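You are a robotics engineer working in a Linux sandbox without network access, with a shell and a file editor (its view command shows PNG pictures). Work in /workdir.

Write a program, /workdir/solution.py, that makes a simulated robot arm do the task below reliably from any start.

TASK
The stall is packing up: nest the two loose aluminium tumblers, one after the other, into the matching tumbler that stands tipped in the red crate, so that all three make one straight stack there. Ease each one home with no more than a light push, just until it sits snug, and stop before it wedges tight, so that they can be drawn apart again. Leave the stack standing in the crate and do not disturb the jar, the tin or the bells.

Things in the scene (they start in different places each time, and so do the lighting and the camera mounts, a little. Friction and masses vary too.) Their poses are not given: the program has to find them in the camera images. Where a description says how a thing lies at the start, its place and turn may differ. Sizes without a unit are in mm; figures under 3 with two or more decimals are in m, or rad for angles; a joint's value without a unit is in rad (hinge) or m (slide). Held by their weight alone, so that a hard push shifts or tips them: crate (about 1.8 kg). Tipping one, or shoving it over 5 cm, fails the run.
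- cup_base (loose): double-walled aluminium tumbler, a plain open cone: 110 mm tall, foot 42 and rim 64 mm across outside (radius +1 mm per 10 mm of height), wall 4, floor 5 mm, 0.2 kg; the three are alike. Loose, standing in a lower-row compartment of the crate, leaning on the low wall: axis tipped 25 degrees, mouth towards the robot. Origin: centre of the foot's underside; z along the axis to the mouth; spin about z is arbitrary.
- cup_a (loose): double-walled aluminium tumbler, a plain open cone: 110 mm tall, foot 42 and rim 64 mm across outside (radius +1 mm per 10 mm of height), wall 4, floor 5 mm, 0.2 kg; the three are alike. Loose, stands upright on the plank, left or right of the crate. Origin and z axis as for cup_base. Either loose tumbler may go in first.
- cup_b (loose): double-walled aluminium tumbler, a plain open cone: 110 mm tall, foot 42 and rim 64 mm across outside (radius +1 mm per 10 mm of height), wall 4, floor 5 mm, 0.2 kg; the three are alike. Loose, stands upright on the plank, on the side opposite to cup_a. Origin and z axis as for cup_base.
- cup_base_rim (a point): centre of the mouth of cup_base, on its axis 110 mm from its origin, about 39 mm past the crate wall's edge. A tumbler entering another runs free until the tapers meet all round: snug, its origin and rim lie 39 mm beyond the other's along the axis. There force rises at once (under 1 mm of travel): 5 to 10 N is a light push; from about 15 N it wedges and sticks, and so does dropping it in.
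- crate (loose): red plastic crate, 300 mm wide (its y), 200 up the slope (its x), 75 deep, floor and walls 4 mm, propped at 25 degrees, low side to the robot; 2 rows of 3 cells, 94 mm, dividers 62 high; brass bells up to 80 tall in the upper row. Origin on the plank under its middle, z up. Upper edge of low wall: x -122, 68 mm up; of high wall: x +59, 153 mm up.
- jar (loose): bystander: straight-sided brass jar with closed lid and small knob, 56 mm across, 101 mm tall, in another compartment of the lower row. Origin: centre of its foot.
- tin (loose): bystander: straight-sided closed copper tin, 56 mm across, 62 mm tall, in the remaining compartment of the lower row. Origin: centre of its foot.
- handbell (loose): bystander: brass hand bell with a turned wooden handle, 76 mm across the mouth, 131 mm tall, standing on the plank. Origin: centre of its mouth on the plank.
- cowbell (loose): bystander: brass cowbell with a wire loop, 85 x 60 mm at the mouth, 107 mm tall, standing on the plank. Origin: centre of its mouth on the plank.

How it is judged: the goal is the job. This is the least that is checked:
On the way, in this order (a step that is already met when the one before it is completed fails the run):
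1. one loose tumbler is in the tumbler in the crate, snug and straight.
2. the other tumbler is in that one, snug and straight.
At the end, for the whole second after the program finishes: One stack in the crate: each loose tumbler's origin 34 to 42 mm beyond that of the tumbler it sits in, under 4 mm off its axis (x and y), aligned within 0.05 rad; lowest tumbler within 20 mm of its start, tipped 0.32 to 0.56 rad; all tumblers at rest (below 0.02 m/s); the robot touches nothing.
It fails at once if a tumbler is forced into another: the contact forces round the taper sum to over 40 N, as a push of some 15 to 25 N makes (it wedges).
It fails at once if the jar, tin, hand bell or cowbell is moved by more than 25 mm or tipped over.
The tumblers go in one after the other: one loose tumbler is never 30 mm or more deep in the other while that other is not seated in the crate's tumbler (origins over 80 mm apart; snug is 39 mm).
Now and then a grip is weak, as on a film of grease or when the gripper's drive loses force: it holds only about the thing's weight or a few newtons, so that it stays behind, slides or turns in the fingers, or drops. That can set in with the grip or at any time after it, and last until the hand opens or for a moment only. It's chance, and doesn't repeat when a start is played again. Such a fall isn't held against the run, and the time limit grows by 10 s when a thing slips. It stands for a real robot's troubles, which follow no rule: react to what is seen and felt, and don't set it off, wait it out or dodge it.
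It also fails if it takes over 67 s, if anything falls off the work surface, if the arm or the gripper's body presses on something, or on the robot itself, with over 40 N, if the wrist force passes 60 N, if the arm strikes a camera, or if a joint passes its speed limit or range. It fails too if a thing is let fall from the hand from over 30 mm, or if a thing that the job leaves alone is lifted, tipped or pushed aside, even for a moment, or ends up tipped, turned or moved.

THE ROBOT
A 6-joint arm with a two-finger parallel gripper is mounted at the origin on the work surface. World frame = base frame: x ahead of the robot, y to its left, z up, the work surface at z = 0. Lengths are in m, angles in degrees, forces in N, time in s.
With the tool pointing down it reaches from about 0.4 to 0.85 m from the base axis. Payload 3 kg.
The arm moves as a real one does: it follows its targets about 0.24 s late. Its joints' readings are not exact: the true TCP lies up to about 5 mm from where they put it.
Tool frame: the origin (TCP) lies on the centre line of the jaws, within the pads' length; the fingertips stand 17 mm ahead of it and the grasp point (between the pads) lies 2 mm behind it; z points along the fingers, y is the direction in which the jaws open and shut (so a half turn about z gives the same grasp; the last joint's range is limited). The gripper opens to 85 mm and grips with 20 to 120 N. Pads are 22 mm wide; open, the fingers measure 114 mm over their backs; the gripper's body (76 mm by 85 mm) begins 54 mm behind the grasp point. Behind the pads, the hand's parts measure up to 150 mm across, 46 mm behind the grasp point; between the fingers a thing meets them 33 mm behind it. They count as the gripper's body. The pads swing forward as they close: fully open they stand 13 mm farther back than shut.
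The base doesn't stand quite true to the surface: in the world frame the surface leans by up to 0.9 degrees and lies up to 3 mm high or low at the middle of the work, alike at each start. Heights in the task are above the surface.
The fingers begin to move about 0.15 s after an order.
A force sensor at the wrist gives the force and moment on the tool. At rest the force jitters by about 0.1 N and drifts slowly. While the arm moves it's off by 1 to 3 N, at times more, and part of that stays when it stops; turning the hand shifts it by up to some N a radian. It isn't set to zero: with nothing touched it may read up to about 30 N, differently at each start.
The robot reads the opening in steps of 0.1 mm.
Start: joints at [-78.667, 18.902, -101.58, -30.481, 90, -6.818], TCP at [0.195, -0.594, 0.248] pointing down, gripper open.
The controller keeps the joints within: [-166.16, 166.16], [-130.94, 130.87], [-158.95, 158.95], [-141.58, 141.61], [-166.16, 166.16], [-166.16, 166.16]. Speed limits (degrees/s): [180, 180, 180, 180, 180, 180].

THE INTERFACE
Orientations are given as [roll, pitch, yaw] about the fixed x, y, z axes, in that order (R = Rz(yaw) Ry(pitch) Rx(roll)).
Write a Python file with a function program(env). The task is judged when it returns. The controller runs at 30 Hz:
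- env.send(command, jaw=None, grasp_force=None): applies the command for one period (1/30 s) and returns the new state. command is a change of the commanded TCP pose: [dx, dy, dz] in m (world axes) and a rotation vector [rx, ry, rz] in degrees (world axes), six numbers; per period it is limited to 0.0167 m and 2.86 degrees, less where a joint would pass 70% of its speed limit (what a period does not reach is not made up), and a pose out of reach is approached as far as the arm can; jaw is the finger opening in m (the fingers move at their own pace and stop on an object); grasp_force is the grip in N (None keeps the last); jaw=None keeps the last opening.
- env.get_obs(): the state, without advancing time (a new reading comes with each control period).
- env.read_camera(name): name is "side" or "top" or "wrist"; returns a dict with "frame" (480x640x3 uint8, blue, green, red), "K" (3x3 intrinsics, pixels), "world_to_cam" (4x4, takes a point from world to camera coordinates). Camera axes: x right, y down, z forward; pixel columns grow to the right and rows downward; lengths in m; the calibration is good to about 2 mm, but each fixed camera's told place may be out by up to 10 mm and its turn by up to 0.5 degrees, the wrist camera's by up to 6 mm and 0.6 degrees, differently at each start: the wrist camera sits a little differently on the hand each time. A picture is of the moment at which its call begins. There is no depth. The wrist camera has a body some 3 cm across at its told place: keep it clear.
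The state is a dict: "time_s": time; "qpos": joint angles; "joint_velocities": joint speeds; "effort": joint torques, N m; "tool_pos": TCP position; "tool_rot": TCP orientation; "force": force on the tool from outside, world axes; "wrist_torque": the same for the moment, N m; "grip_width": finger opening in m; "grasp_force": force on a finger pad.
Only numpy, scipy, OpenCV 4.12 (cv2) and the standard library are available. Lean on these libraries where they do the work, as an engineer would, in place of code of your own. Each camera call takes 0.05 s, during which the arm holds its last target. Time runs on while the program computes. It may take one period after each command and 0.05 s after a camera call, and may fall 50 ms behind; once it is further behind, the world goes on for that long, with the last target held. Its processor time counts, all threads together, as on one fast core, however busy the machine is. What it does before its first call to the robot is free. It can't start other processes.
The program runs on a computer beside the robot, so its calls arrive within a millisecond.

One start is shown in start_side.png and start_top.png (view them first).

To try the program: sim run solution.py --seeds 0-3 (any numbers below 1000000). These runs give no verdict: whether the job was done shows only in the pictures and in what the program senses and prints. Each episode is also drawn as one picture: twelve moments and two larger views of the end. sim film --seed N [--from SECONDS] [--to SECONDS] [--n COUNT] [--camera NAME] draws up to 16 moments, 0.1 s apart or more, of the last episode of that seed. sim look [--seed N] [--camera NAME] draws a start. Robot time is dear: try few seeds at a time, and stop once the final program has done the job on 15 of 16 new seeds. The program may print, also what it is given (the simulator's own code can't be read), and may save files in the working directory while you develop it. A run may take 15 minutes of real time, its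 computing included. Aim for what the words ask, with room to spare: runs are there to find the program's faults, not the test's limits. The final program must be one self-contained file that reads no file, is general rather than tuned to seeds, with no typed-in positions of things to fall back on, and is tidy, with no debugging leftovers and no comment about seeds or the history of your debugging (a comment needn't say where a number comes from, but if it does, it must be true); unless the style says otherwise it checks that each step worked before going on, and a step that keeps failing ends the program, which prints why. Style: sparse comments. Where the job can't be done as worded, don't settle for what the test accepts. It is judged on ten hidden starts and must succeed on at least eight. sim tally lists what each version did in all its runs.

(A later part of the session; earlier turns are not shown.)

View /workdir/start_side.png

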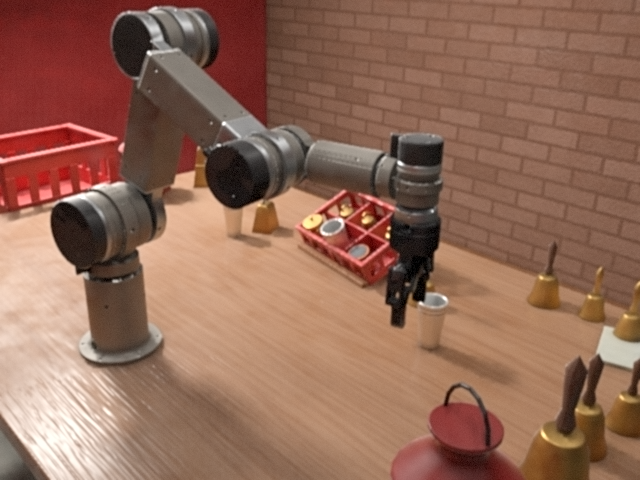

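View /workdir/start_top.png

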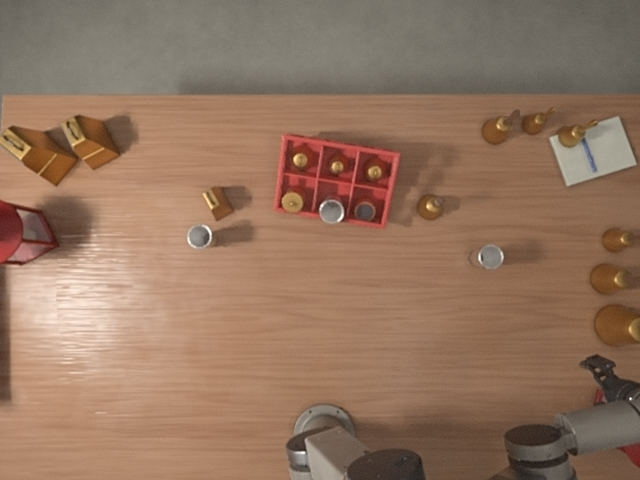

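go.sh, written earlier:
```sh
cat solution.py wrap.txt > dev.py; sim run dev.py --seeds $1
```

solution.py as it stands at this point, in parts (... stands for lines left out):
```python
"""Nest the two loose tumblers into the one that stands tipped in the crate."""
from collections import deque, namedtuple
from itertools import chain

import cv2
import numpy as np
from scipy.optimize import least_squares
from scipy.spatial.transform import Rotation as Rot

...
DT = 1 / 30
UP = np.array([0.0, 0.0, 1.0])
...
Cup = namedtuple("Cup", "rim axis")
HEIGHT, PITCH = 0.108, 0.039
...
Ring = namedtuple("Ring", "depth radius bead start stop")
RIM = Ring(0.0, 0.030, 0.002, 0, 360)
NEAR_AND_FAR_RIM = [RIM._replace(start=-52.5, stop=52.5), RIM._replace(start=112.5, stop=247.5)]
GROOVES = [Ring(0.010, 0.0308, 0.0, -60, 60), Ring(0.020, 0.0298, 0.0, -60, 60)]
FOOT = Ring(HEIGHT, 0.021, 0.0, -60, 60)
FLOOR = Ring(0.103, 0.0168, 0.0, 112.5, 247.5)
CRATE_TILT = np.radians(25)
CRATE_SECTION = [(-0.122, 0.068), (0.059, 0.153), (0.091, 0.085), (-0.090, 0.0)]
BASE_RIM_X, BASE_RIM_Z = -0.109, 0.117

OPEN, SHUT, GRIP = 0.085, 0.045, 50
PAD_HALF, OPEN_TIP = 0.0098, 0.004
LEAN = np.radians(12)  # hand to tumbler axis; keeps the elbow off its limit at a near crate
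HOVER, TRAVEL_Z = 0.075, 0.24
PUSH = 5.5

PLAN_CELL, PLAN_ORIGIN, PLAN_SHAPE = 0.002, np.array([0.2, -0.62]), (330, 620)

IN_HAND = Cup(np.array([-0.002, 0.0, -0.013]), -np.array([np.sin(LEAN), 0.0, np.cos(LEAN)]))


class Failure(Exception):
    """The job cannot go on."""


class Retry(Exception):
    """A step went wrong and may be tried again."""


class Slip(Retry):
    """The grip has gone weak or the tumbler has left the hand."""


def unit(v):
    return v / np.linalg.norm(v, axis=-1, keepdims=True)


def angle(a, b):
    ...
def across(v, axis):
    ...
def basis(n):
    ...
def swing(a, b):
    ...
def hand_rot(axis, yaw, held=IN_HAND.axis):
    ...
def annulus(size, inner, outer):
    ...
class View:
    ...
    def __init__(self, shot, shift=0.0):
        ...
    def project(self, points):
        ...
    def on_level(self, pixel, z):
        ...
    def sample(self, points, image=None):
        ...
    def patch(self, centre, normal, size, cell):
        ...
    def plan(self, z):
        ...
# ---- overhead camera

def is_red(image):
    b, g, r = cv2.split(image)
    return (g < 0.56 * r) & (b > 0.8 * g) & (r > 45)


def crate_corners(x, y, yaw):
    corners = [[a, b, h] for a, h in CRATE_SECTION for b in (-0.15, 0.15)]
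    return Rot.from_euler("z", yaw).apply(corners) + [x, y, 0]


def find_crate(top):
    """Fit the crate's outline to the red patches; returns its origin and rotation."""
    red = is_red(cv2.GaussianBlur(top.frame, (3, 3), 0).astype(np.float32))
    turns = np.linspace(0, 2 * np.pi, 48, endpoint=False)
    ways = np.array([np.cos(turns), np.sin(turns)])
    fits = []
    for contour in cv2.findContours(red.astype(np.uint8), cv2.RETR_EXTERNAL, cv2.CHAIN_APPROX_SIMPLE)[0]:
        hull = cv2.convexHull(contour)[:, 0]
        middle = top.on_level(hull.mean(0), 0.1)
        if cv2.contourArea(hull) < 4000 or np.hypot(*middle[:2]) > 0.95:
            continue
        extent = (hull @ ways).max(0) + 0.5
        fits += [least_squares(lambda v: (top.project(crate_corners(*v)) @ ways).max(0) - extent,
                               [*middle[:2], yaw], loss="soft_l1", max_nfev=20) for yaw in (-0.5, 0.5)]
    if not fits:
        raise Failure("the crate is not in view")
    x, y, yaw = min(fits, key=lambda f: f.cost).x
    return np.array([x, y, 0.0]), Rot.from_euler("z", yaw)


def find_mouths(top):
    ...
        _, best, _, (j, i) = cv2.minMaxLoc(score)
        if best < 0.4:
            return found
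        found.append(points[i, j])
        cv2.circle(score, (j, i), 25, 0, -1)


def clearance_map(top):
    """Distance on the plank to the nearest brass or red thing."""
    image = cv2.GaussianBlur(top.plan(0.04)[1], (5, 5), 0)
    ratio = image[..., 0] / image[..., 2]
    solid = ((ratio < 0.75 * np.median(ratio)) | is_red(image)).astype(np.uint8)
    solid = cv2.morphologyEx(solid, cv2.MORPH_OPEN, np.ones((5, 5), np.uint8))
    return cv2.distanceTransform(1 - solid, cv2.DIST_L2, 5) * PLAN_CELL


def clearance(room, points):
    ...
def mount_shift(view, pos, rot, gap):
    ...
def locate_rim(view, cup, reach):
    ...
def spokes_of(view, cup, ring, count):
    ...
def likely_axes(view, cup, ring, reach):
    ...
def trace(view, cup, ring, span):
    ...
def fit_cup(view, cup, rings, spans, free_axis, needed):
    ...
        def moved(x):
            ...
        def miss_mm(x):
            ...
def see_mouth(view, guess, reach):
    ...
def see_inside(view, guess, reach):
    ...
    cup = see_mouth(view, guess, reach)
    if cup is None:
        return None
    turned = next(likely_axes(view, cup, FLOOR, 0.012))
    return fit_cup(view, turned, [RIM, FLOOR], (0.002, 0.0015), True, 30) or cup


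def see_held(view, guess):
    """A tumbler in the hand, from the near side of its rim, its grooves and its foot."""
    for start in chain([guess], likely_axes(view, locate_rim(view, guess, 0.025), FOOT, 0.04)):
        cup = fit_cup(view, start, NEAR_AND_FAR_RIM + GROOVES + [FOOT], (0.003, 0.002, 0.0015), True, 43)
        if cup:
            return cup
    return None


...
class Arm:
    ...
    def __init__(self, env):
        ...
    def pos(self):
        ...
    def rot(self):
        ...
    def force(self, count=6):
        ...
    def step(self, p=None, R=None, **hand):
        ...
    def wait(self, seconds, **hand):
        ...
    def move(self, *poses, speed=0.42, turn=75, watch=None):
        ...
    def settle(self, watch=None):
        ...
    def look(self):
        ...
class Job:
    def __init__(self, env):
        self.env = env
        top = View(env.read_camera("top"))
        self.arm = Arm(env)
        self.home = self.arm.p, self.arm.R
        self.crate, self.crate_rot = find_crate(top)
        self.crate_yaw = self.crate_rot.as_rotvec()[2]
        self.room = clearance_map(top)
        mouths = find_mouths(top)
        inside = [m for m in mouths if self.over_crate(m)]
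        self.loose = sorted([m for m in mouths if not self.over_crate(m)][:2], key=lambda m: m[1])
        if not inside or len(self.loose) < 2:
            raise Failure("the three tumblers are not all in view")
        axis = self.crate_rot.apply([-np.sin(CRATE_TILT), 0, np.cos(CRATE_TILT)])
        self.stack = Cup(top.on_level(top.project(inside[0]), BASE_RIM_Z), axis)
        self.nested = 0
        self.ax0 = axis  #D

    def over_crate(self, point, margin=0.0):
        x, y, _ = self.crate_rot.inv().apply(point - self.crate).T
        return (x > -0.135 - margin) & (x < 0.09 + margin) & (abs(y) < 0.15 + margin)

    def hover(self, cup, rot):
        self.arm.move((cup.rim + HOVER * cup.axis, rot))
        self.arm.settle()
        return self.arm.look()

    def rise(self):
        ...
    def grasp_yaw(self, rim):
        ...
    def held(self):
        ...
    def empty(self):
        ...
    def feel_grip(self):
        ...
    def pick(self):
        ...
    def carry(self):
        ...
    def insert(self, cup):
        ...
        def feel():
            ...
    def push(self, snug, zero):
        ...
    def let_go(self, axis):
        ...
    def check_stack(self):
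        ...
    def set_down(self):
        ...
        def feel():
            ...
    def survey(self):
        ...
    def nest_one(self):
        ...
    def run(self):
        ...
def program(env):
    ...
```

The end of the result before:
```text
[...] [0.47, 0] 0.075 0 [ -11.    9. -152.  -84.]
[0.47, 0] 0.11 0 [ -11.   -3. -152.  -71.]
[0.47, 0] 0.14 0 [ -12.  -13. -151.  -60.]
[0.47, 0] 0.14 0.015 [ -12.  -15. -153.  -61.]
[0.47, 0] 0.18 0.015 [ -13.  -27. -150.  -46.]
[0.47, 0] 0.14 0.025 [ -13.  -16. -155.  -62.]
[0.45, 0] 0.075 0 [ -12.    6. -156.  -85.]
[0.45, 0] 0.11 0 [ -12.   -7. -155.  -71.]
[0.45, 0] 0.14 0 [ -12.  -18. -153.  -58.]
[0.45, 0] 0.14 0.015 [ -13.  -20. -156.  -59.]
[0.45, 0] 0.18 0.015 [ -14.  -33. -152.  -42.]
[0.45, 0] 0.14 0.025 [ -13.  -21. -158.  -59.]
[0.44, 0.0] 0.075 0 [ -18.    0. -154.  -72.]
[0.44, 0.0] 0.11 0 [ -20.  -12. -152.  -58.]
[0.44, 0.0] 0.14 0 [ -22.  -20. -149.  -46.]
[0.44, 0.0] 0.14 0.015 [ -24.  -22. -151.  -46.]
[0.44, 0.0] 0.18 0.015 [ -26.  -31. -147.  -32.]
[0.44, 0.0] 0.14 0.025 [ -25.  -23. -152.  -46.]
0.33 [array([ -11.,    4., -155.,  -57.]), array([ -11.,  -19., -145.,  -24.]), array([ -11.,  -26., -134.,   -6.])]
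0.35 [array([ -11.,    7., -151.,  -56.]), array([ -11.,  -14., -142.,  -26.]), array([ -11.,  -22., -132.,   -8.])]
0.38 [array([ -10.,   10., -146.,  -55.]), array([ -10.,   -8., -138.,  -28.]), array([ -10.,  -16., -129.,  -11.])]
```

```bash
cd /workdir; python3 - <<'E'
s=open('solution.py').read()
def R(a,b):
    global s
    assert a in s,a
    s=s.replace(a,b)
R('''def see_held(view, guess):
    """A tumbler in the hand, from the near side of its rim, its grooves and its foot."""
''','''def see_held(view, guess, foot_shows):
    """A tumbler in the hand, from its rim, its grooves and its foot."""
    if not foot_shows:
        start = locate_rim(view, guess, 0.025)
        return fit_cup(view, start, NEAR_AND_FAR_RIM + GROOVES, (0.003, 0.002, 0.0015), True, 30)
''')
R("HOVER, TRAVEL_Z = 0.075, 0.24","HOVER, TRAVEL_Z = 0.075, 0.25\nENTRY = HEIGHT + 0.016 - PITCH  # travel from just outside the mouth to snug")
a=s.index('    def hover(self')
s=s[:a]+'''    def view_from(self, point, rot):
        self.arm.move((point, rot))
        self.arm.settle()
        return self.arm.look()

    def view_stack(self, cup):
        """Look from far enough back, and low enough, to see the floor of the top tumbler."""
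        downhill = unit(across(-UP, cup.axis))
        return self.view_from(cup.rim + 0.13 * cup.axis + 0.012 * downhill, hand_rot(cup.axis, self.crate_yaw))

    def rise(self):
        if self.arm.p[2] < TRAVEL_Z:
            self.arm.move((np.r_[self.arm.p[:2], TRAVEL_Z], self.arm.R))

    def grasp_yaw(self, rim):
        """The yaw nearest to the crate's that keeps the fingers clear of other things."""
        yaws = self.crate_yaw + np.radians(np.arange(-90, 91, 5))
        yaws = yaws[abs(yaws - np.arctan2(rim[1], rim[0])) < np.radians(120)]
        jaws = np.c_[-np.sin(yaws), np.cos(yaws), 0 * yaws]
        room = clearance(self.room, rim + np.array([-0.07, -0.05, 0.05, 0.07])[:, None, None] * jaws).min(0)
        return yaws[np.argmax(np.minimum(room, 0.04) - 0.004 * abs(yaws - self.crate_yaw))]

    def held(self, foot_shows=True):
        """Pose of the held tumbler in the tool frame, or None."""
        arm = self.arm
        guess = Cup(arm.pos + arm.rot.apply(IN_HAND.rim), arm.rot.apply(IN_HAND.axis))
        cup = see_held(arm.look(), guess, foot_shows)
        cup = cup and Cup(arm.rot.inv().apply(cup.rim - arm.pos), arm.rot.inv().apply(cup.axis))
        if cup: print("held", round(arm.obs["time_s"], 1), cup.rim * 1e3, swing(IN_HAND.axis, -UP).apply(cup.axis)[:2] * 57, round(arm.obs["grasp_force"]), fit_cup.q[0])  #D
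        return cup

    def feel_held(self):
        if self.arm.obs["grip_width"] < 0.057:
            raise Lost("the tumbler slipped out")

    def feel_grip(self):
        self.feel_held()
        if max(self.arm.grips) < 0.75 * GRIP:
            raise Retry("the grip went weak")

    def close_on(self, cup, rot):
        """Come down over a rim and close gently; the pads press forward as they shut."""
        grasp = cup.rim - rot.apply(IN_HAND.rim)
        self.arm.move((grasp + 0.05 * cup.axis, rot), (grasp, rot), speed=0.2)
        self.arm.settle()
        zero = self.arm.force()
        for jaw in np.r_[np.linspace(0.072, 0.062, 10), np.full(7, SHUT)]:
            self.arm.step(jaw=jaw, grasp_force=20)
        return zero

    def let_go(self, axis):
        self.arm.wait(0.55, jaw=OPEN)
        self.arm.move((self.arm.p + 0.05 * axis, self.arm.R))

    def pick(self):
        """Grip the next loose tumbler; returns whether it stood where expected."""
        arm, guess = self.arm, Cup(self.loose[0], UP)
        rot = hand_rot(UP, self.grasp_yaw(guess.rim))
        cup = see_mouth(self.view_from(guess.rim + HOVER * UP, rot), guess, 0.03)
        if cup is None:
            return False
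        print("cup", cup.rim * 1e3, (cup.rim - guess.rim) * 1e3, round(rot.as_euler("xyz", degrees=True)[2]), fit_cup.q[0])  #D
        self.loose[0] = cup.rim
        self.close_on(cup, rot)
        arm.move((arm.p + 0.003 * UP, rot))
        arm.wait(0.15, grasp_force=GRIP)
        return True

    def carry(self):
        """Bring the tumbler, upright for as long as may be, to just outside the stack's mouth."""
        arm, stack = self.arm, self.stack
        rot, upright = hand_rot(stack.axis, self.crate_yaw), hand_rot(UP, self.crate_yaw)
        entry = stack.rim + (PITCH + ENTRY) * stack.axis - rot.apply(IN_HAND.rim)
        above = np.r_[arm.p[:2], stack.rim[2] + HEIGHT + 0.025]
        self.feel_grip()
        arm.move((above, arm.R), (np.r_[entry[:2], above[2]], upright), (entry, rot), watch=self.feel_grip)
        arm.settle(self.feel_grip)

    def insert(self):
        """Line the tumbler up and ease it home; returns whether it got its push."""
        arm, stack = self.arm, self.stack
        cup = self.held()
        if cup is None or np.linalg.norm(cup.rim - IN_HAND.rim) > 0.008 or angle(cup.axis, IN_HAND.axis) > 0.08:
            raise Retry("the tumbler has shifted in the hand")
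        rot = hand_rot(stack.axis, self.crate_yaw, cup.axis)
        snug = stack.rim + PITCH * stack.axis - rot.apply(cup.rim)
        entry = snug + ENTRY * stack.axis
        arm.move((entry, rot), watch=self.feel_grip)
        arm.settle(self.feel_grip)
        pushed = self.ease_home(snug, arm.force())
        if (arm.pos - snug) @ stack.axis > 0.005:
            cup = self.held(foot_shows=False) or cup
            if (arm.pos + arm.rot.apply(cup.rim) - stack.rim) @ stack.axis > PITCH + 0.005:
                arm.move((entry, rot), speed=0.1, watch=self.feel_held)
                raise Retry("the tumbler stuck on its way in")
        return pushed

    def ease_home(self, snug, zero):
        """Advance ever more slowly, yielding sideways, until a light push stands."""
        arm, axis = self.arm, self.stack.axis
        firm, slid = arm.obs["grasp_force"], False
        deadline = arm.obs["time_s"] + 14
        speed = 0.0
        tr = []  #D
        rot = hand_rot(axis, self.crate_yaw, -UP)  #D
        while arm.obs["time_s"] < deadline:
            left = (arm.p - snug) @ axis
            if left < -0.007:
                break
            if left > HEIGHT - PITCH:
                self.feel_grip()
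            self.feel_held()
            slid |= arm.obs["grasp_force"] < 0.9 * firm
            if left < 0.010:  # contact can only push back, so a pull is the sensor's drift
                zero = zero + min(0.0, (arm.force() - zero) @ axis) * axis
            load = arm.force(2) - zero
            push, side = load @ axis, across(load, axis)
            tr.append(rot.inv().apply(load))  #D
            if push > PUSH:
                arm.wait(0.25)
                print("seated", round(arm.obs["time_s"], 1), rot.inv().apply(arm.pos - snug) * 1e3, rot.inv().apply(arm.force(2) - zero), "maxlat", abs(np.array(tr)).max(0)[:2], slid)  #D
                return True
            by_place = np.interp(left, [0.006, 0.012, 0.035], [0.002, 0.008, 0.045])
            by_force = np.interp(push, [1.5, 2.5, 3.5, PUSH], [0.045, 0.002, 0.0013, 0.0006])
            speed = min(by_place, by_force, speed + 0.005, 0.004 if slid and left < 0.035 else np.inf)
            give = side * max(0.0, 1 - 0.8 / np.linalg.norm(side)) * (left < 0.025)
            arm.step(arm.p + DT * (0.0005 * give - speed * axis))
        return False

    def read_stack(self):
        """The top tumbler if one more now sits in the stack, None if none was added."""
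        old = self.stack
        higher = Cup(old.rim + PITCH * old.axis, old.axis)
        view = self.view_stack(higher)
        for guess in (higher, old):
            cup = see_inside(view, guess, 0.015)
            if cup and np.linalg.norm(cup.rim - guess.rim) < 0.018:
                r = hand_rot(self.ax0, self.crate_yaw, -UP).inv()  #D
                print("STEP", r.apply(cup.rim - old.rim) * 1e3, r.apply(cup.axis)[:2] * 57, fit_cup.q[:2])  #D
                if guess is higher:
                    return cup
                self.stack = cup
                return None
        raise Failure("the top of the stack is not where it should be")

    def sits_snug(self, cup):
        step = cup.rim - self.stack.rim
        return abs(step @ cup.axis - PITCH) < 0.004 and np.linalg.norm(across(step, cup.axis)) < 0.005

    def finish(self, pushed):
        """Check the stack after the hand has left a tumbler; returns whether it has grown."""
        for _ in range(3):
            cup = self.read_stack()
            if cup is None:
                return False
            if pushed and self.sits_snug(cup):
                self.stack = cup
                self.nested += 1
                return True
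            print("pressing the top tumbler home again")
            zero = self.close_on(cup, hand_rot(cup.axis, self.crate_yaw))
            with suppress(Retry):
                pushed = self.ease_home(self.arm.p - ((cup.rim - self.stack.rim) @ cup.axis - PITCH) * cup.axis, zero)
            self.let_go(cup.axis)
        raise Failure("the top tumbler does not sit snug")

    def free_spot(self):
        """The nearest place on the plank with room for a tumbler and the hand."""
        here = self.arm.pos * [1, 1, 0]
        spots = here + np.mgrid[-20:21, -20:21, :1].reshape(3, -1).T * 0.01
        free = (clearance(self.room, spots) > 0.07) & ~self.over_crate(spots, 0.07)
        free &= np.linalg.norm(spots, axis=1) > 0.37
        for other in self.loose[1:] + [self.stack.rim]:
            free &= np.linalg.norm((spots - other)[:, :2], axis=1) > 0.14
        spots = np.vstack([spots[free], self.loose[0] * [1, 1, 0]])
        return spots[np.argmin(np.linalg.norm(spots - here, axis=1))] + self.loose[0] * UP

    def set_down(self):
        """Stand the held tumbler on the plank, to be gripped afresh."""
        arm = self.arm
        yaw = arm.R.as_euler("xyz")[2]
        if arm.p[2] > self.loose[0][2]:
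            self.loose[0] = self.free_spot()
            rot = hand_rot(UP, yaw)
            grasp = self.loose[0] - rot.apply(IN_HAND.rim)
            arm.move((np.r_[grasp[:2], arm.p[2]], rot), (grasp + 0.028 * UP, rot), watch=self.feel_held)
            arm.settle(self.feel_held)
            cup = self.held()
            margin = 0.006 if cup else 0.025
            cup = cup or IN_HAND
            rot = hand_rot(UP, yaw, cup.axis)
            grasp = self.loose[0] - rot.apply(cup.rim)
            arm.move((grasp + margin * UP, rot), speed=0.1, watch=self.feel_held)
            arm.settle(self.feel_held)
            zero = arm.force()
            while arm.pos[2] > grasp[2] - 0.006 and (arm.force(2) - zero)[2] < 2.5:
                arm.step(arm.p - 0.006 * DT * UP)
                self.feel_held()
        self.let_go(UP)

    def survey(self):
        """Find the loose tumblers again, with the arm out of the overhead camera's way."""
        self.rise()
        self.arm.move(self.home)
        self.arm.settle()
        top = View(self.env.read_camera("top"))
        self.env.read_camera("side")  #D
        self.loose = [m for m in find_mouths(top) if not self.over_crate(m)][:2 - self.nested]
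        if not self.loose:
            raise Failure("a tumbler has fallen where it cannot be picked up")

    def report(self, trouble):
        print(f"{self.arm.obs['time_s']:.1f} s: {trouble}")

    def nest_one(self):
        arm = self.arm
        if not self.pick():
            self.report("no tumbler stands where it was seen")
            return self.survey()
        try:
            try:
                self.carry()
                pushed = self.insert()
            except Retry as trouble:
                self.report(trouble)
                return self.set_down()
            self.let_go(self.stack.axis)
        except Lost as trouble:
            self.report(trouble)
            pushed, back = False, arm.p + 0.03 * self.stack.axis
            for _ in range(3):
                arm.step(back, jaw=OPEN)
            self.rise()
        if self.finish(pushed):
            self.loose.pop(0)
        else:
            self.survey()

    def run(self):
        self.stack = see_inside(self.view_stack(self.stack), self.stack, 0.03)
        if self.stack is None:
            raise Failure("the tumbler in the crate is not seen")
        print("base", self.stack.rim * 1e3, hand_rot(self.ax0, self.crate_yaw, -UP).inv().apply(self.stack.axis)[:2] * 57, fit_cup.q[:2], self.arm.shift * 1e3, round(np.degrees(self.crate_yaw)))  #D
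        for _ in range(6):
            self.nest_one()
            if self.nested == 2:
                return
        raise Failure("too many tries went wrong")


def program(env):
    try:
        Job(env).run()
        print("Done: the three tumblers are nested.")
    except Failure as why:
        print("Stopped:", why)
'''
R('''class Slip(Retry):
    """The grip has gone weak or the tumbler has left the hand."""''','''class Lost(Exception):
    """The tumbler has left the hand."""''')
R('"""A step went wrong and may be tried again."""','"""The tumbler is still held, but must be gripped afresh."""')
R("suppress(Retry)","suppress(Lost)")
R("from itertools","from contextlib import suppress\nfrom itertools")
open('solution.py','w').write(s)
E
sed -i 's/^np.set_printoptions(precision=1, suppress=True)/np.set_printoptions(precision=1, suppress=True, legacy="1.25")/' wrap.txt
sh go.sh 12,15,17-20 | grep -v drawn
```

```text
seed 12: ran (38.41 s, 0.19 s of it while the program computed)
  peaks (forces smoothed over 0.04 s; joint_speed as a share of its limit): {'wrist_N': 23.88, 'joint_speed': 0.61}
  printed:
    base [574.1  83.2 112.8] [-0.  -0.6] (50, 16) [-2.4 -0.1  5.6] 0
    cup [ 477.8 -328.3  110.3] [ -2.2 -10.3   2.3] 0 45
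    held 11.4 [ -1.7  -0.  -12.4] [ 1.4 -0.4] 55 63
    seated 18.7 [-0.4 -0.1 -1.3] [ 0.2  0.  -2. ] maxlat [1.  2.4] False
    STEP [ -0.2  -0.4 -39.4] [-0.1 -0.6] (45, 15)
    cup [453.2 208.6 104.9] [ -0.8 -11.4  -3.1] 0 48
    held 27.3 [ -2.2  -0.1 -13.2] [ 0.9 -1. ] 55 65
    seated 34.8 [ 0.4 -0.1 -0.7] [ 0.2  0.1 -9.3] maxlat [0.9 0.8] False
    STEP [ -0.3  -0.1 -38.7] [-0.3 -0.5] (41, 10)
    Done: the three tumblers are nested.
    d/r_171548.pk qmin [-144.9  -86.9   82.5  -38.5] qmax [-101.6   -9.6   93.3   15.8]
seed 15: ran (37.18 s, 0.06 s of it while the program computed)
  peaks (forces smoothed over 0.04 s; joint_speed as a share of its limit): {'wrist_N': 25.37, 'joint_speed': 0.59}
  printed:
    base [549.4 190.9 111.3] [ 0.1 -0.6] (49, 15) [-1.4  4.8  5.6] -17
    cup [ 455.9 -293.5  109.3] [-6.1 -1.5  1.3] -17 47
    held 12.2 [ -1.1  -0.4 -12.9] [ 1.4 -0.8] 55 61
    seated 18.9 [-0.4 -0.4 -2.8] [ 0.9  1.7 -6.4] maxlat [1.2 2. ] False
    STEP [ -0.7  -0.6 -38.7] [-0.  -0.7] (44, 15)
    cup [359.4 409.4 103.6] [ 1.4 -6.6 -4.4] -17 48
    held 27.0 [ -1.1  -0.4 -13.5] [ 1.  -1.4] 55 63
    seated 33.7 [ 0.2 -0.4 -3.2] [ 1.1  1.3 -7.1] maxlat [2.2 1.2] False
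    STEP [ -0.2  -0.7 -41. ] [-0.1 -0.6] (42, 12)
    Done: the three tumblers are nested.
    d/r_176772.pk qmin [-149.3  -81.7   81.8  -21.5] qmax [-101.6  -12.6   99.7   54.3]
seed 17: ran (37.28 s, 0.09 s of it while the program computed)
  peaks (forces smoothed over 0.04 s; joint_speed as a share of its limit): {'wrist_N': 22.39, 'joint_speed': 0.6}
  printed:
    base [ 537.9 -157.7  115.1] [-0.2 -1.3] (63, 17) [-4.1  0.6  5.6] -2
    cup [ 501.  -297.9  109.4] [  7.  -11.9   1.4] 18 44
    held 8.9 [ -1.9  -0.1 -12.8] [ 1.2 -0.3] 55 68
    seated 16.6 [ 0.5 -0.4 -0.2] [ -0.1  -2.9 -10.3] maxlat [0.7 2.1] False
    STEP [  0.   -0.2 -38.2] [-0.  -1.4] (47, 13)
    cup [489.8 318.6 104.4] [  9.8 -11.4  -3.6] -2 48
    held 27.2 [ -2.6  -0.2 -12.9] [ 0.9 -0.9] 55 65
    seated 33.8 [ 0.1 -0.4 -2.4] [-0.  -1.8 -6.5] maxlat [0.9 1.8] False
    STEP [  0.2  -0.2 -40.5] [-0.  -1.3] (48, 13)
    Done: the three tumblers are nested.
    d/r_171840.pk qmin [-140.1  -87.7   80.5  -52.5] qmax [-98.6  -7.4  95.9  26.4]
seed 18: ran (46.55 s, 0.07 s of it while the program computed)
  peaks (forces smoothed over 0.04 s; joint_speed as a share of its limit): {'wrist_N': 23.25, 'joint_speed': 0.61}
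  printed:
    base [571.5 -21.4 112.1] [-0.3 -0.7] (52, 17) [ 2.8 -1.3  6.3] 1
    cup [ 382.7 -404.6  110.2] [-7.3 -8.6  2.2] 1 43
    8.8 s: the grip went weak
    held 10.3 [  2.9  -0.1 -14.2] [0.9 0.7] 55 59
    cup [ 459.7 -115.7  107.2] [-1.6  0.7 -3. ] 1 44
    held 18.9 [ -2.1  -0.3 -13. ] [ 1.1 -0.9] 55 58
    seated 26.6 [-0.  -0.  -1.6] [ 0.2 -2.  -6.7] maxlat [1.6 2.2] False
    STEP [  0.9  -0.6 -40.1] [ 0.1 -0.8] (44, 17)
    cup [411.7 250.7 104.6] [-4.3 -7.3 -3.4] 1 43
    held 36.0 [ -2.1  -0.3 -13.9] [ 1.  -0.3] 55 55
    seated 43.0 [ 0.3  0.  -1.7] [-1.  0. -7.] maxlat [1.1 0.9] False
    STEP [  0.1   0.  -39.7] [ 0.1 -0.6] (44, 16)
    Done: the three tumblers are nested.
    d/r_173600.pk qmin [-141.   -87.4   80.6  -51.3] qmax [-101.6   -7.6   94.    19.8]
    WEAK 4 [(8.77, 2.2, 26, 62.1, 244), (8.8, 2.3, 19, 62.4, 244), (8.83, 2.3, 17, 62.4, 244), (8.87, 2.3, 17, 62.4, 243)] ... [] [(8.87, 2.3, 17, 62.4, 243)]
seed 19: ran (40.07 s, 0.13 s of it while the program computed)
  peaks (forces smoothed over 0.04 s; joint_speed as a share of its limit): {'wrist_N': 20.07, 'joint_speed': 0.57}
  printed:
    base [624.9   8.7 113.1] [-1.5 -1.1] (56, 15) [1.  2.7 2.2] -41
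    cup [ 454.8 -288.3  108.3] [-13.2 -12.3   0.3] -41 46
    held 10.2 [ -2.5  -0.1 -13.7] [ 0.2 -0.4] 55 65
    seated 17.5 [ 0.3 -0.6 -1.4] [-1.6 -0.8 -9.9] maxlat [1.2 1.6] False
    STEP [ -0.3  -0.5 -39. ] [-1.2 -1.1] (53, 18)
    cup [544.9 232.9 103.4] [ -5.1 -13.1  -4.6] -41 43
    23.2 s: the grip went weak
    cup [545.  233.3 103.3] [ 0.   0.4 -0.1] -41 46
    held 29.4 [ -4.   -0.  -13.2] [ 0.1 -0.3] 55 67
    seated 36.6 [ 0.2 -0.4 -1.9] [-1.1 -1.8 -7.7] maxlat [1.2 1.8] False
    STEP [  0.5  -0.2 -40.6] [-1.  -1.1] (47, 13)
    Done: the three tumblers are nested.
    d/r_174150.pk qmin [-136.6  -74.    79.2   -6.8] qmax [-98.9 -12.6  99.7  53.5]
seed 20: ran (37.75 s)
  peaks (forces smoothed over 0.04 s; joint_speed as a share of its limit): {'wrist_N': 25.13, 'joint_speed': 0.61}
  printed:
    base [554.1  89.7 111.5] [-0.1 -1.2] (53, 13) [-0.8 -0.9  4.4] -9
    cup [ 480.7 -374.1  109.9] [-7.3  7.9  1.9] -9 45
    held 11.6 [ -1.1  -0.3 -12.9] [ 1.4 -0.5] 55 66
    seated 18.4 [ 0.3 -0.4 -2.2] [ 1.   1.1 -8.3] maxlat [1.5 1.2] False
    STEP [  0.1  -0.8 -40. ] [-0. -1.] (48, 17)
    cup [346.4 278.  105.2] [ 2.4  2.  -2.8] -9 48
    held 27.4 [ -1.7  -0.2 -13.5] [ 1.2 -1. ] 55 62
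    seated 34.2 [ 0.3  0.2 -2.2] [ 0.2 -0.3 -8.7] maxlat [1.2 0.9] False
    STEP [  0.1  -0.4 -40.8] [-0.2 -1. ] (51, 18)
    Done: the three tumblers are nested.
    d/r_173082.pk qmin [-146.8  -88.5   83.4  -33. ] qmax [-96.4  -9.1  96.9  34.4]
6 run
```

```bash
cd /workdir; python3 - <<'E'
s=open('solution.py').read()
def R(a,b):
    global s
    assert a in s,a
    s=s.replace(a,b)
R("PUSH = 5.5","PUSH = 5.0")
R("[0.006, 0.012, 0.035], [0.002, 0.008, 0.045]","[0.004, 0.007, 0.012, 0.035], [0.0014, 0.003, 0.008, 0.045]")
R("[1.5, 2.5, 3.5, PUSH], [0.045, 0.002, 0.0013, 0.0006]","[1.5, 2.5, PUSH], [0.045, 0.0014, 0.0006]")
R('''                arm.wait(0.25)
                print("seated"''','''                arm.wait(0.25)
                if (arm.force(3) - zero) @ axis < PUSH:
                    continue
                print("seated"''')
open('solution.py','w').write(s)
E
cat > drop.txt <<'E'
_send=_Env.send
def _s(s,c,**k):
    if k.get('grasp_force')==GRIP and not hasattr(s,'t0'): s.t0=s.o['time_s']
    if hasattr(s,'t0'):
        d=s.o['time_s']-s.t0-DELAY
        if 0<d<.25: k['jaw']=.066
        elif d>=.25 and not hasattr(s,'done'): s.done=1;k.setdefault('jaw',SHUT)
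    return _send(s,c,**k)
_Env.send=_s
E
cat > drop.sh <<'E'
(cat solution.py wrap.txt drop.txt; echo "DELAY=$2") > devdrop.py; sim run devdrop.py --seeds $1 | grep -v WEAK
E
sh drop.sh 21-22 1.5
```

```text
seed 21: stopped at 9.81 s: the force at the wrist passed 60 N (9.81 s)
  peaks (forces smoothed over 0.04 s; joint_speed as a share of its limit): {'wrist_N': 65.3, 'joint_speed': 0.34}
  printed:
    base [569.   12.9 111.9] [-0.8 -1.3] (51, 13) [-2.4 -0.7  3.4] -16
    cup [ 576.6 -267.1  108.7] [-15.4  -9.1   0.7] -16 47
    7.2 s: the grip went weak
    cup [ 576.7 -266.7  108.4] [ 0.   0.4 -0.3] -16 46
    d/r_173359.pk qmin [-142.4  -65.2   86.6  -13.9] qmax [-88.7 -17.4  91.9  14. ]
seed 22: ran (53.69 s, 0.09 s of it while the program computed)
  peaks (forces smoothed over 0.04 s; joint_speed as a share of its limit): {'wrist_N': 24.56, 'joint_speed': 0.62}
  printed:
    base [547.5   4.2 114.1] [-0.8 -0.8] (60, 15) [ 1.7 -1.4  0.2] -12
    cup [ 477.5 -424.1  110. ] [1.5 1.9 2. ] -12 48
    9.2 s: the grip went weak
    9.5 s: the tumbler slipped out
    STEP [0.2 0.4 0.2] [-0.9 -0.6] (58, 14)
    cup [485.6 378.7 103.3] [ 3.6 -1.3 -4.7] -12 48
    held 24.5 [ -2.8  -0.3 -13.4] [ 0.4 -0.8] 55 69
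    seated 32.8 [ 0.1 -0.8 -0.8] [ -0.7   0.9 -10.5] maxlat [0.9 0.9] False
    STEP [ -0.7  -0.4 -38.6] [-0.8 -0.7] (48, 14)
    36.7 s: no tumbler stands where it was seen
    41.2 s: no tumbler stands where it was seen
    45.6 s: no tumbler stands where it was seen
    49.9 s: no tumbler stands where it was seen
    Stopped: too many tries went wrong
    d/r_170913.pk qmin [-145.7  -90.6   83.3  -33.7] qmax [-90.9 -11.5  97.8  40.3]
seed 21 drawn, picture: /workdir/pics/film_27_21.png
seed 22 drawn, picture: /workdir/pics/film_27_22.png
2 run
```

```bash
cd /workdir; sim film --seed 22 --from 8.8 --to 11.8 --n 12 --camera top;  python3 -c "
import cv2,numpy as np,pickle,glob
D=pickle.load(open(f'd/r_170913.pk','rb'));print([(i,s[0],round(s[1]['time_s'])) for i,s in enumerate(D['S']) if s[1]])
I=[D['S'][i][2]['frame'] for i in (4,5,6,10)]
cv2.imwrite('m.png',np.vstack([np.hstack(I[i:i+2]) for i in range(0,4,2)]))
"
```

View /workdir/m.png

```text
picture: /workdir/pics/part_0_22.png
[(1, 'wrist', 0), (2, 'wrist', 3), (3, 'wrist', 5), (4, 'wrist', 12), (5, 'top', 15), (6, 'side', 15), (7, 'wrist', 19), (8, 'wrist', 25), (9, 'wrist', 35), (10, 'wrist', 37), (11, 'top', 39), (12, 'side', 39), (13, 'wrist', 41), (14, 'top', 44), (15, 'side', 44), (16, 'wrist', 46), (17, 'top', 48), (18, 'side', 48), (19, 'wrist', 50), (20, 'top', 52), (21, 'side', 52)]
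```

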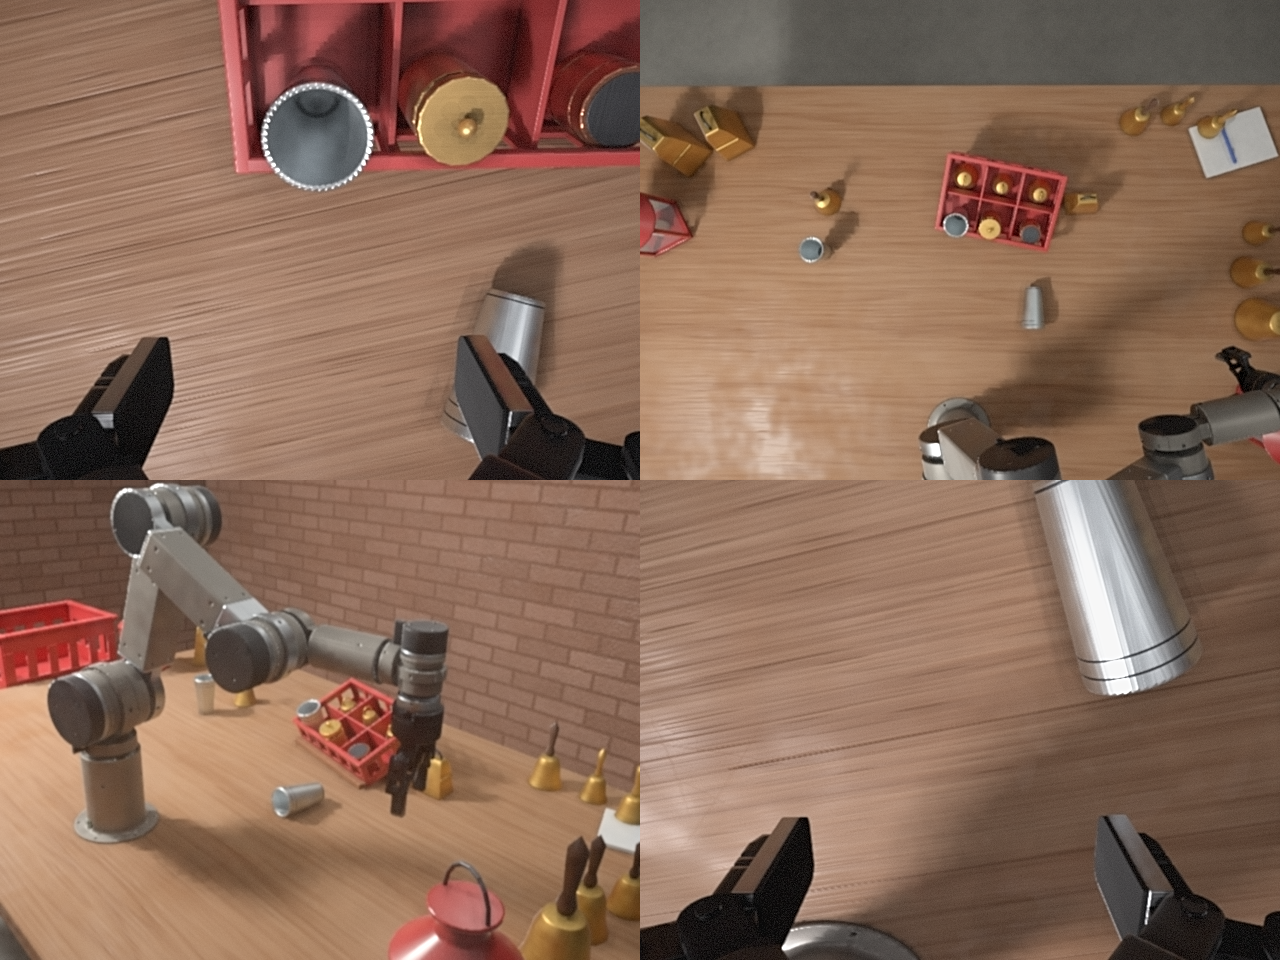

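```bash
cd /workdir; python3 -c "
import cv2,numpy as np,pickle,glob
D=pickle.load(open(f'd/r_170913.pk','rb'))
I=[cv2.resize(D['S'][i][2]['frame'][200:400,280:480],None,fx=1.5,fy=1.5) for i in (5,11,14,17,20)]
cv2.imwrite('m.png',np.hstack(I))
"
```

View /workdir/m.png

View /workdir/pics/part_0_22.png

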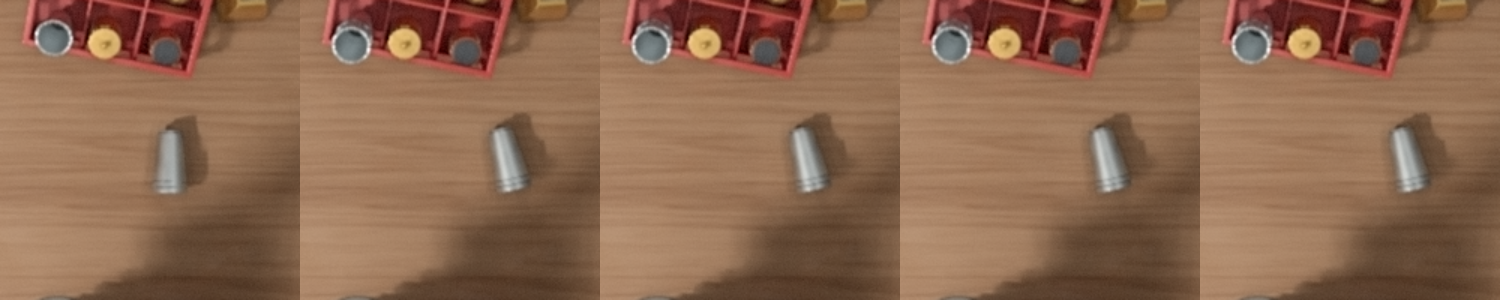

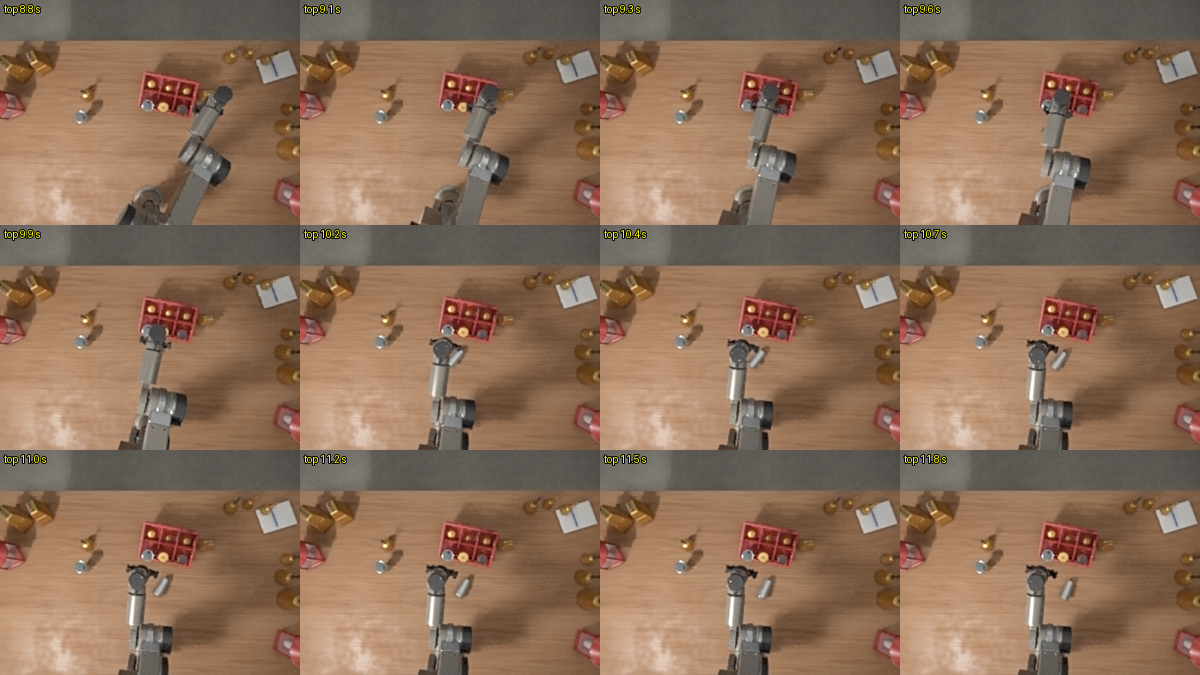

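```bash
cd /workdir; python3 - <<'E'
s=open('solution.py').read()
def R(a,b):
    global s
    assert a in s,a
    s=s.replace(a,b)
R('''def find_crate(top):''','''def fit_outline(view, hull, model, starts):
    """Fit model(v), a cloud of points, so that its outline matches a convex patch of the picture."""
    turns = np.linspace(0, 2 * np.pi, 48, endpoint=False)
    ways = np.array([np.cos(turns), np.sin(turns)])
    extent = (hull @ ways).max(0) + 0.5
    fits = [least_squares(lambda v: (view.project(model(v)) @ ways).max(0) - extent, start,
                          loss="soft_l1", max_nfev=20) for start in starts]
    return min(fits, key=lambda fit: fit.cost)


def hulls(mask):
    contours = cv2.findContours(mask.astype(np.uint8), cv2.RETR_EXTERNAL, cv2.CHAIN_APPROX_SIMPLE)[0]
    return [cv2.convexHull(contour)[:, 0] for contour in contours]


def find_crate(top):''')
a=s.index("    turns = np.linspace(0, 2 * np.pi, 48, endpoint=False)\n    ways = np.array([np.cos(turns), np.sin(turns)])\n    fits = []"); b=s.index("    if not fits:")
s=s[:a]+'''    fits = []
    for hull in hulls(red):
        x, y, _ = top.on_level(hull.mean(0), 0.1)
        if cv2.contourArea(hull) > 4000 and np.hypot(x, y) < 0.95:
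            fits.append(fit_outline(top, hull, crate_corners, [[x, y, -0.5], [x, y, 0.5]]))
'''+s[b:]
R("def crate_corners(x, y, yaw):\n","def crate_corners(pose):\n    x, y, yaw = pose\n")
R('''def clearance_map(top):''','''def lying_cup(pose, plank):
    x, y, heading = pose
    return Cup(np.array([x, y, plank + 0.032]), unit(np.array([np.cos(heading), np.sin(heading), 0.1])))


def find_fallen(view, plank):
    """Tumblers that lie on their side, best match first."""
    b, _, r = cv2.split(cv2.GaussianBlur(view.frame, (3, 3), 0).astype(np.float32))
    grey = cv2.morphologyEx(((b > 0.83 * r) & (b > 50)).astype(np.uint8), cv2.MORPH_CLOSE, np.ones((3, 3), np.uint8))
    turns = np.linspace(0, 2 * np.pi, 24, endpoint=False)[:, None]

    def surface(pose):
        rim, axis = lying_cup(pose, plank)
        side = unit(np.cross(axis, UP))
        spokes = np.cos(turns) * side + np.sin(turns) * np.cross(side, axis)
        return np.vstack([rim + 0.031 * spokes, rim - HEIGHT * axis + 0.020 * spokes])

    found = []
    for hull in hulls(grey):
        if len(hull) < 6:
            continue
        (u, v), sides, _ = cv2.minAreaRect(hull)
        middle = view.on_level((u, v), plank + 0.03)
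        pixel = np.linalg.norm(middle - view.eye) / view.K[0, 0]
        if not (0.09 < max(sides) * pixel < 0.15 and 0.04 < min(sides) * pixel < 0.08):
            continue
        starts = [[middle[0] + 0.05 * np.cos(h), middle[1] + 0.05 * np.sin(h), h] for h in np.arange(4) * np.pi / 2]
        fit = fit_outline(view, hull, surface, starts)
        miss = np.abs(fit.fun).mean() * pixel
        print("fallen", fit.x * [1e3, 1e3, 57.3], round(miss * 1e3, 1), np.array(sides) * pixel * 1e3)  #D
        if miss < 0.004 and 0.25 < np.hypot(*fit.x[:2]) < 0.85:
            found.append((miss, lying_cup(fit.x, plank)))
    return [cup for _, cup in sorted(found, key=lambda item: item[0])]


def clearance_map(top):''')
a=s.index("    def survey(self)"); b=s.index("    def report")
s=s[:a]+'''    def survey(self):
        """Find the loose tumblers again, with the arm out of the overhead camera's way."""
        self.rise()
        self.arm.move(self.home)
        self.arm.settle()
        top = View(self.env.read_camera("top"))
        self.fallen = [cup for cup in find_fallen(top, self.plank) if not self.over_crate(cup.rim)]
        middles = [top.on_level(top.project(cup.rim - 0.04 * cup.axis), HEIGHT) for cup in self.fallen]
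        self.loose = [m for m in find_mouths(top) if not self.over_crate(m)
                      and all(np.linalg.norm(m - middle) > 0.06 for middle in middles)][:2 - self.nested]
        if not self.loose and not self.fallen:
            raise Failure("a tumbler has fallen where it cannot be picked up")

    def stand_up(self):
        arm, cup = self.arm, self.fallen[0]
        bearing = np.arctan2(cup.rim[1], cup.rim[0])
        heading = np.arctan2(cup.axis[1], cup.axis[0])
        yaw = bearing + (heading - bearing + np.pi / 2) % np.pi - np.pi / 2
        outward = unit(cup.rim * [1, 1, 0])
        rot = hand_rot(unit(UP + 0.2 * outward), yaw, -UP)
        middle = cup.rim - 0.05 * cup.axis
        seen = find_fallen(self.view_from(middle - rot.apply([0, 0, 0.16]), rot), self.plank)
        cup = seen[0]
        heading = np.arctan2(cup.axis[1], cup.axis[0])
        yaw = yaw + (heading - yaw + np.pi / 2) % np.pi - np.pi / 2
        rot = hand_rot(unit(UP + 0.2 * outward), yaw, -UP)
        grasp = cup.rim - rot.apply([0, 0, 0.002])
        arm.move((grasp - rot.apply([0, 0, 0.06]), rot), (grasp, rot), speed=0.2)
        arm.settle()
        arm.look()
        for jaw in np.r_[np.linspace(0.072, 0.062, 10), np.full(7, SHUT)]:
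            arm.step(jaw=jaw, grasp_force=20)
        print(arm.obs)
        arm.look()
        for h in (0.03, 0.06, 0.1):
            arm.move((grasp + h * UP + 0.4 * h * outward, rot)); arm.wait(.5); arm.look(); self.env.read_camera("side")
        arm.wait(2); arm.look(); self.env.read_camera("side")
        print(arm.obs)
        raise Failure("x")

'''+s[b:]
R('''        arm = self.arm
        if not self.pick():''','''        arm = self.arm
        if self.fallen: return self.stand_up()
        if not self.pick():''')
R("        self.loose[0] = cup.rim\n","        self.loose[0], self.plank = cup.rim, cup.rim[2] - HEIGHT\n")
R("        self.nested = 0\n","        self.nested, self.fallen, self.plank = 0, [], 0.0\n")
open('solution.py','w').write(s)
E
sh drop.sh 22 1.5
```

```text
seed 22: ran (53.2 s, 0.28 s of it while the program computed)
  peaks (forces smoothed over 0.04 s; joint_speed as a share of its limit): {'wrist_N': 24.41, 'joint_speed': 0.62}
  printed:
    base [547.5   4.2 114.1] [-0.7 -0.7] (60, 15) [ 1.7 -1.4  0.2] -12
    cup [ 477.5 -424.1  110. ] [1.5 1.9 2. ] -12 48
    9.1 s: the grip went weak
    9.4 s: the tumbler slipped out
    STEP [0.1 0.4 0.4] [-0.7 -0.7] (59, 15)
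    fallen [ 77.9 -16.6 -56.2] 8.6 [ 41.2 133.7]
    fallen [ 255.  -190.8  172.1] 6.5 [114.8  42. ]
    cup [485.6 378.6 103.4] [ 3.6 -1.4 -4.6] -12 48
    held 24.5 [ -2.8  -0.2 -13.4] [ 0.4 -0.8] 55 69
    seated 32.7 [ 0.  -0.9 -1.1] [ -0.8   0.8 -10. ] maxlat [1.1 0.9] False
    STEP [ -0.5  -0.4 -39.1] [-0.7 -0.7] (49, 14)
    36.5 s: no tumbler stands where it was seen
    fallen [ 261.8 -299.4  191.4] 5.2 [119.9  47.8]
    41.0 s: no tumbler stands where it was seen
    fallen [ 262.  -300.2  191.9] 5.1 [119.9  47.8]
    45.2 s: no tumbler stands where it was seen
    fallen [ 76.1 -16.2 -55.9] 8.4 [ 40.7 134.5]
    fallen [ 262.9 -303.3  194.4] 5.1 [121.4  48.2]
    49.4 s: no tumbler stands where it was seen
    fallen [ 261.8 -299.1  191.3] 5.3 [119.9  47.8]
    Stopped: too many tries went wrong
    d/r_170913.pk qmin [-145.7  -90.1   82.8  -36.6] qmax [-90.9 -11.3  97.8  40.3]
seed 22 drawn, picture: /workdir/pics/film_28_22.png
1 run
```

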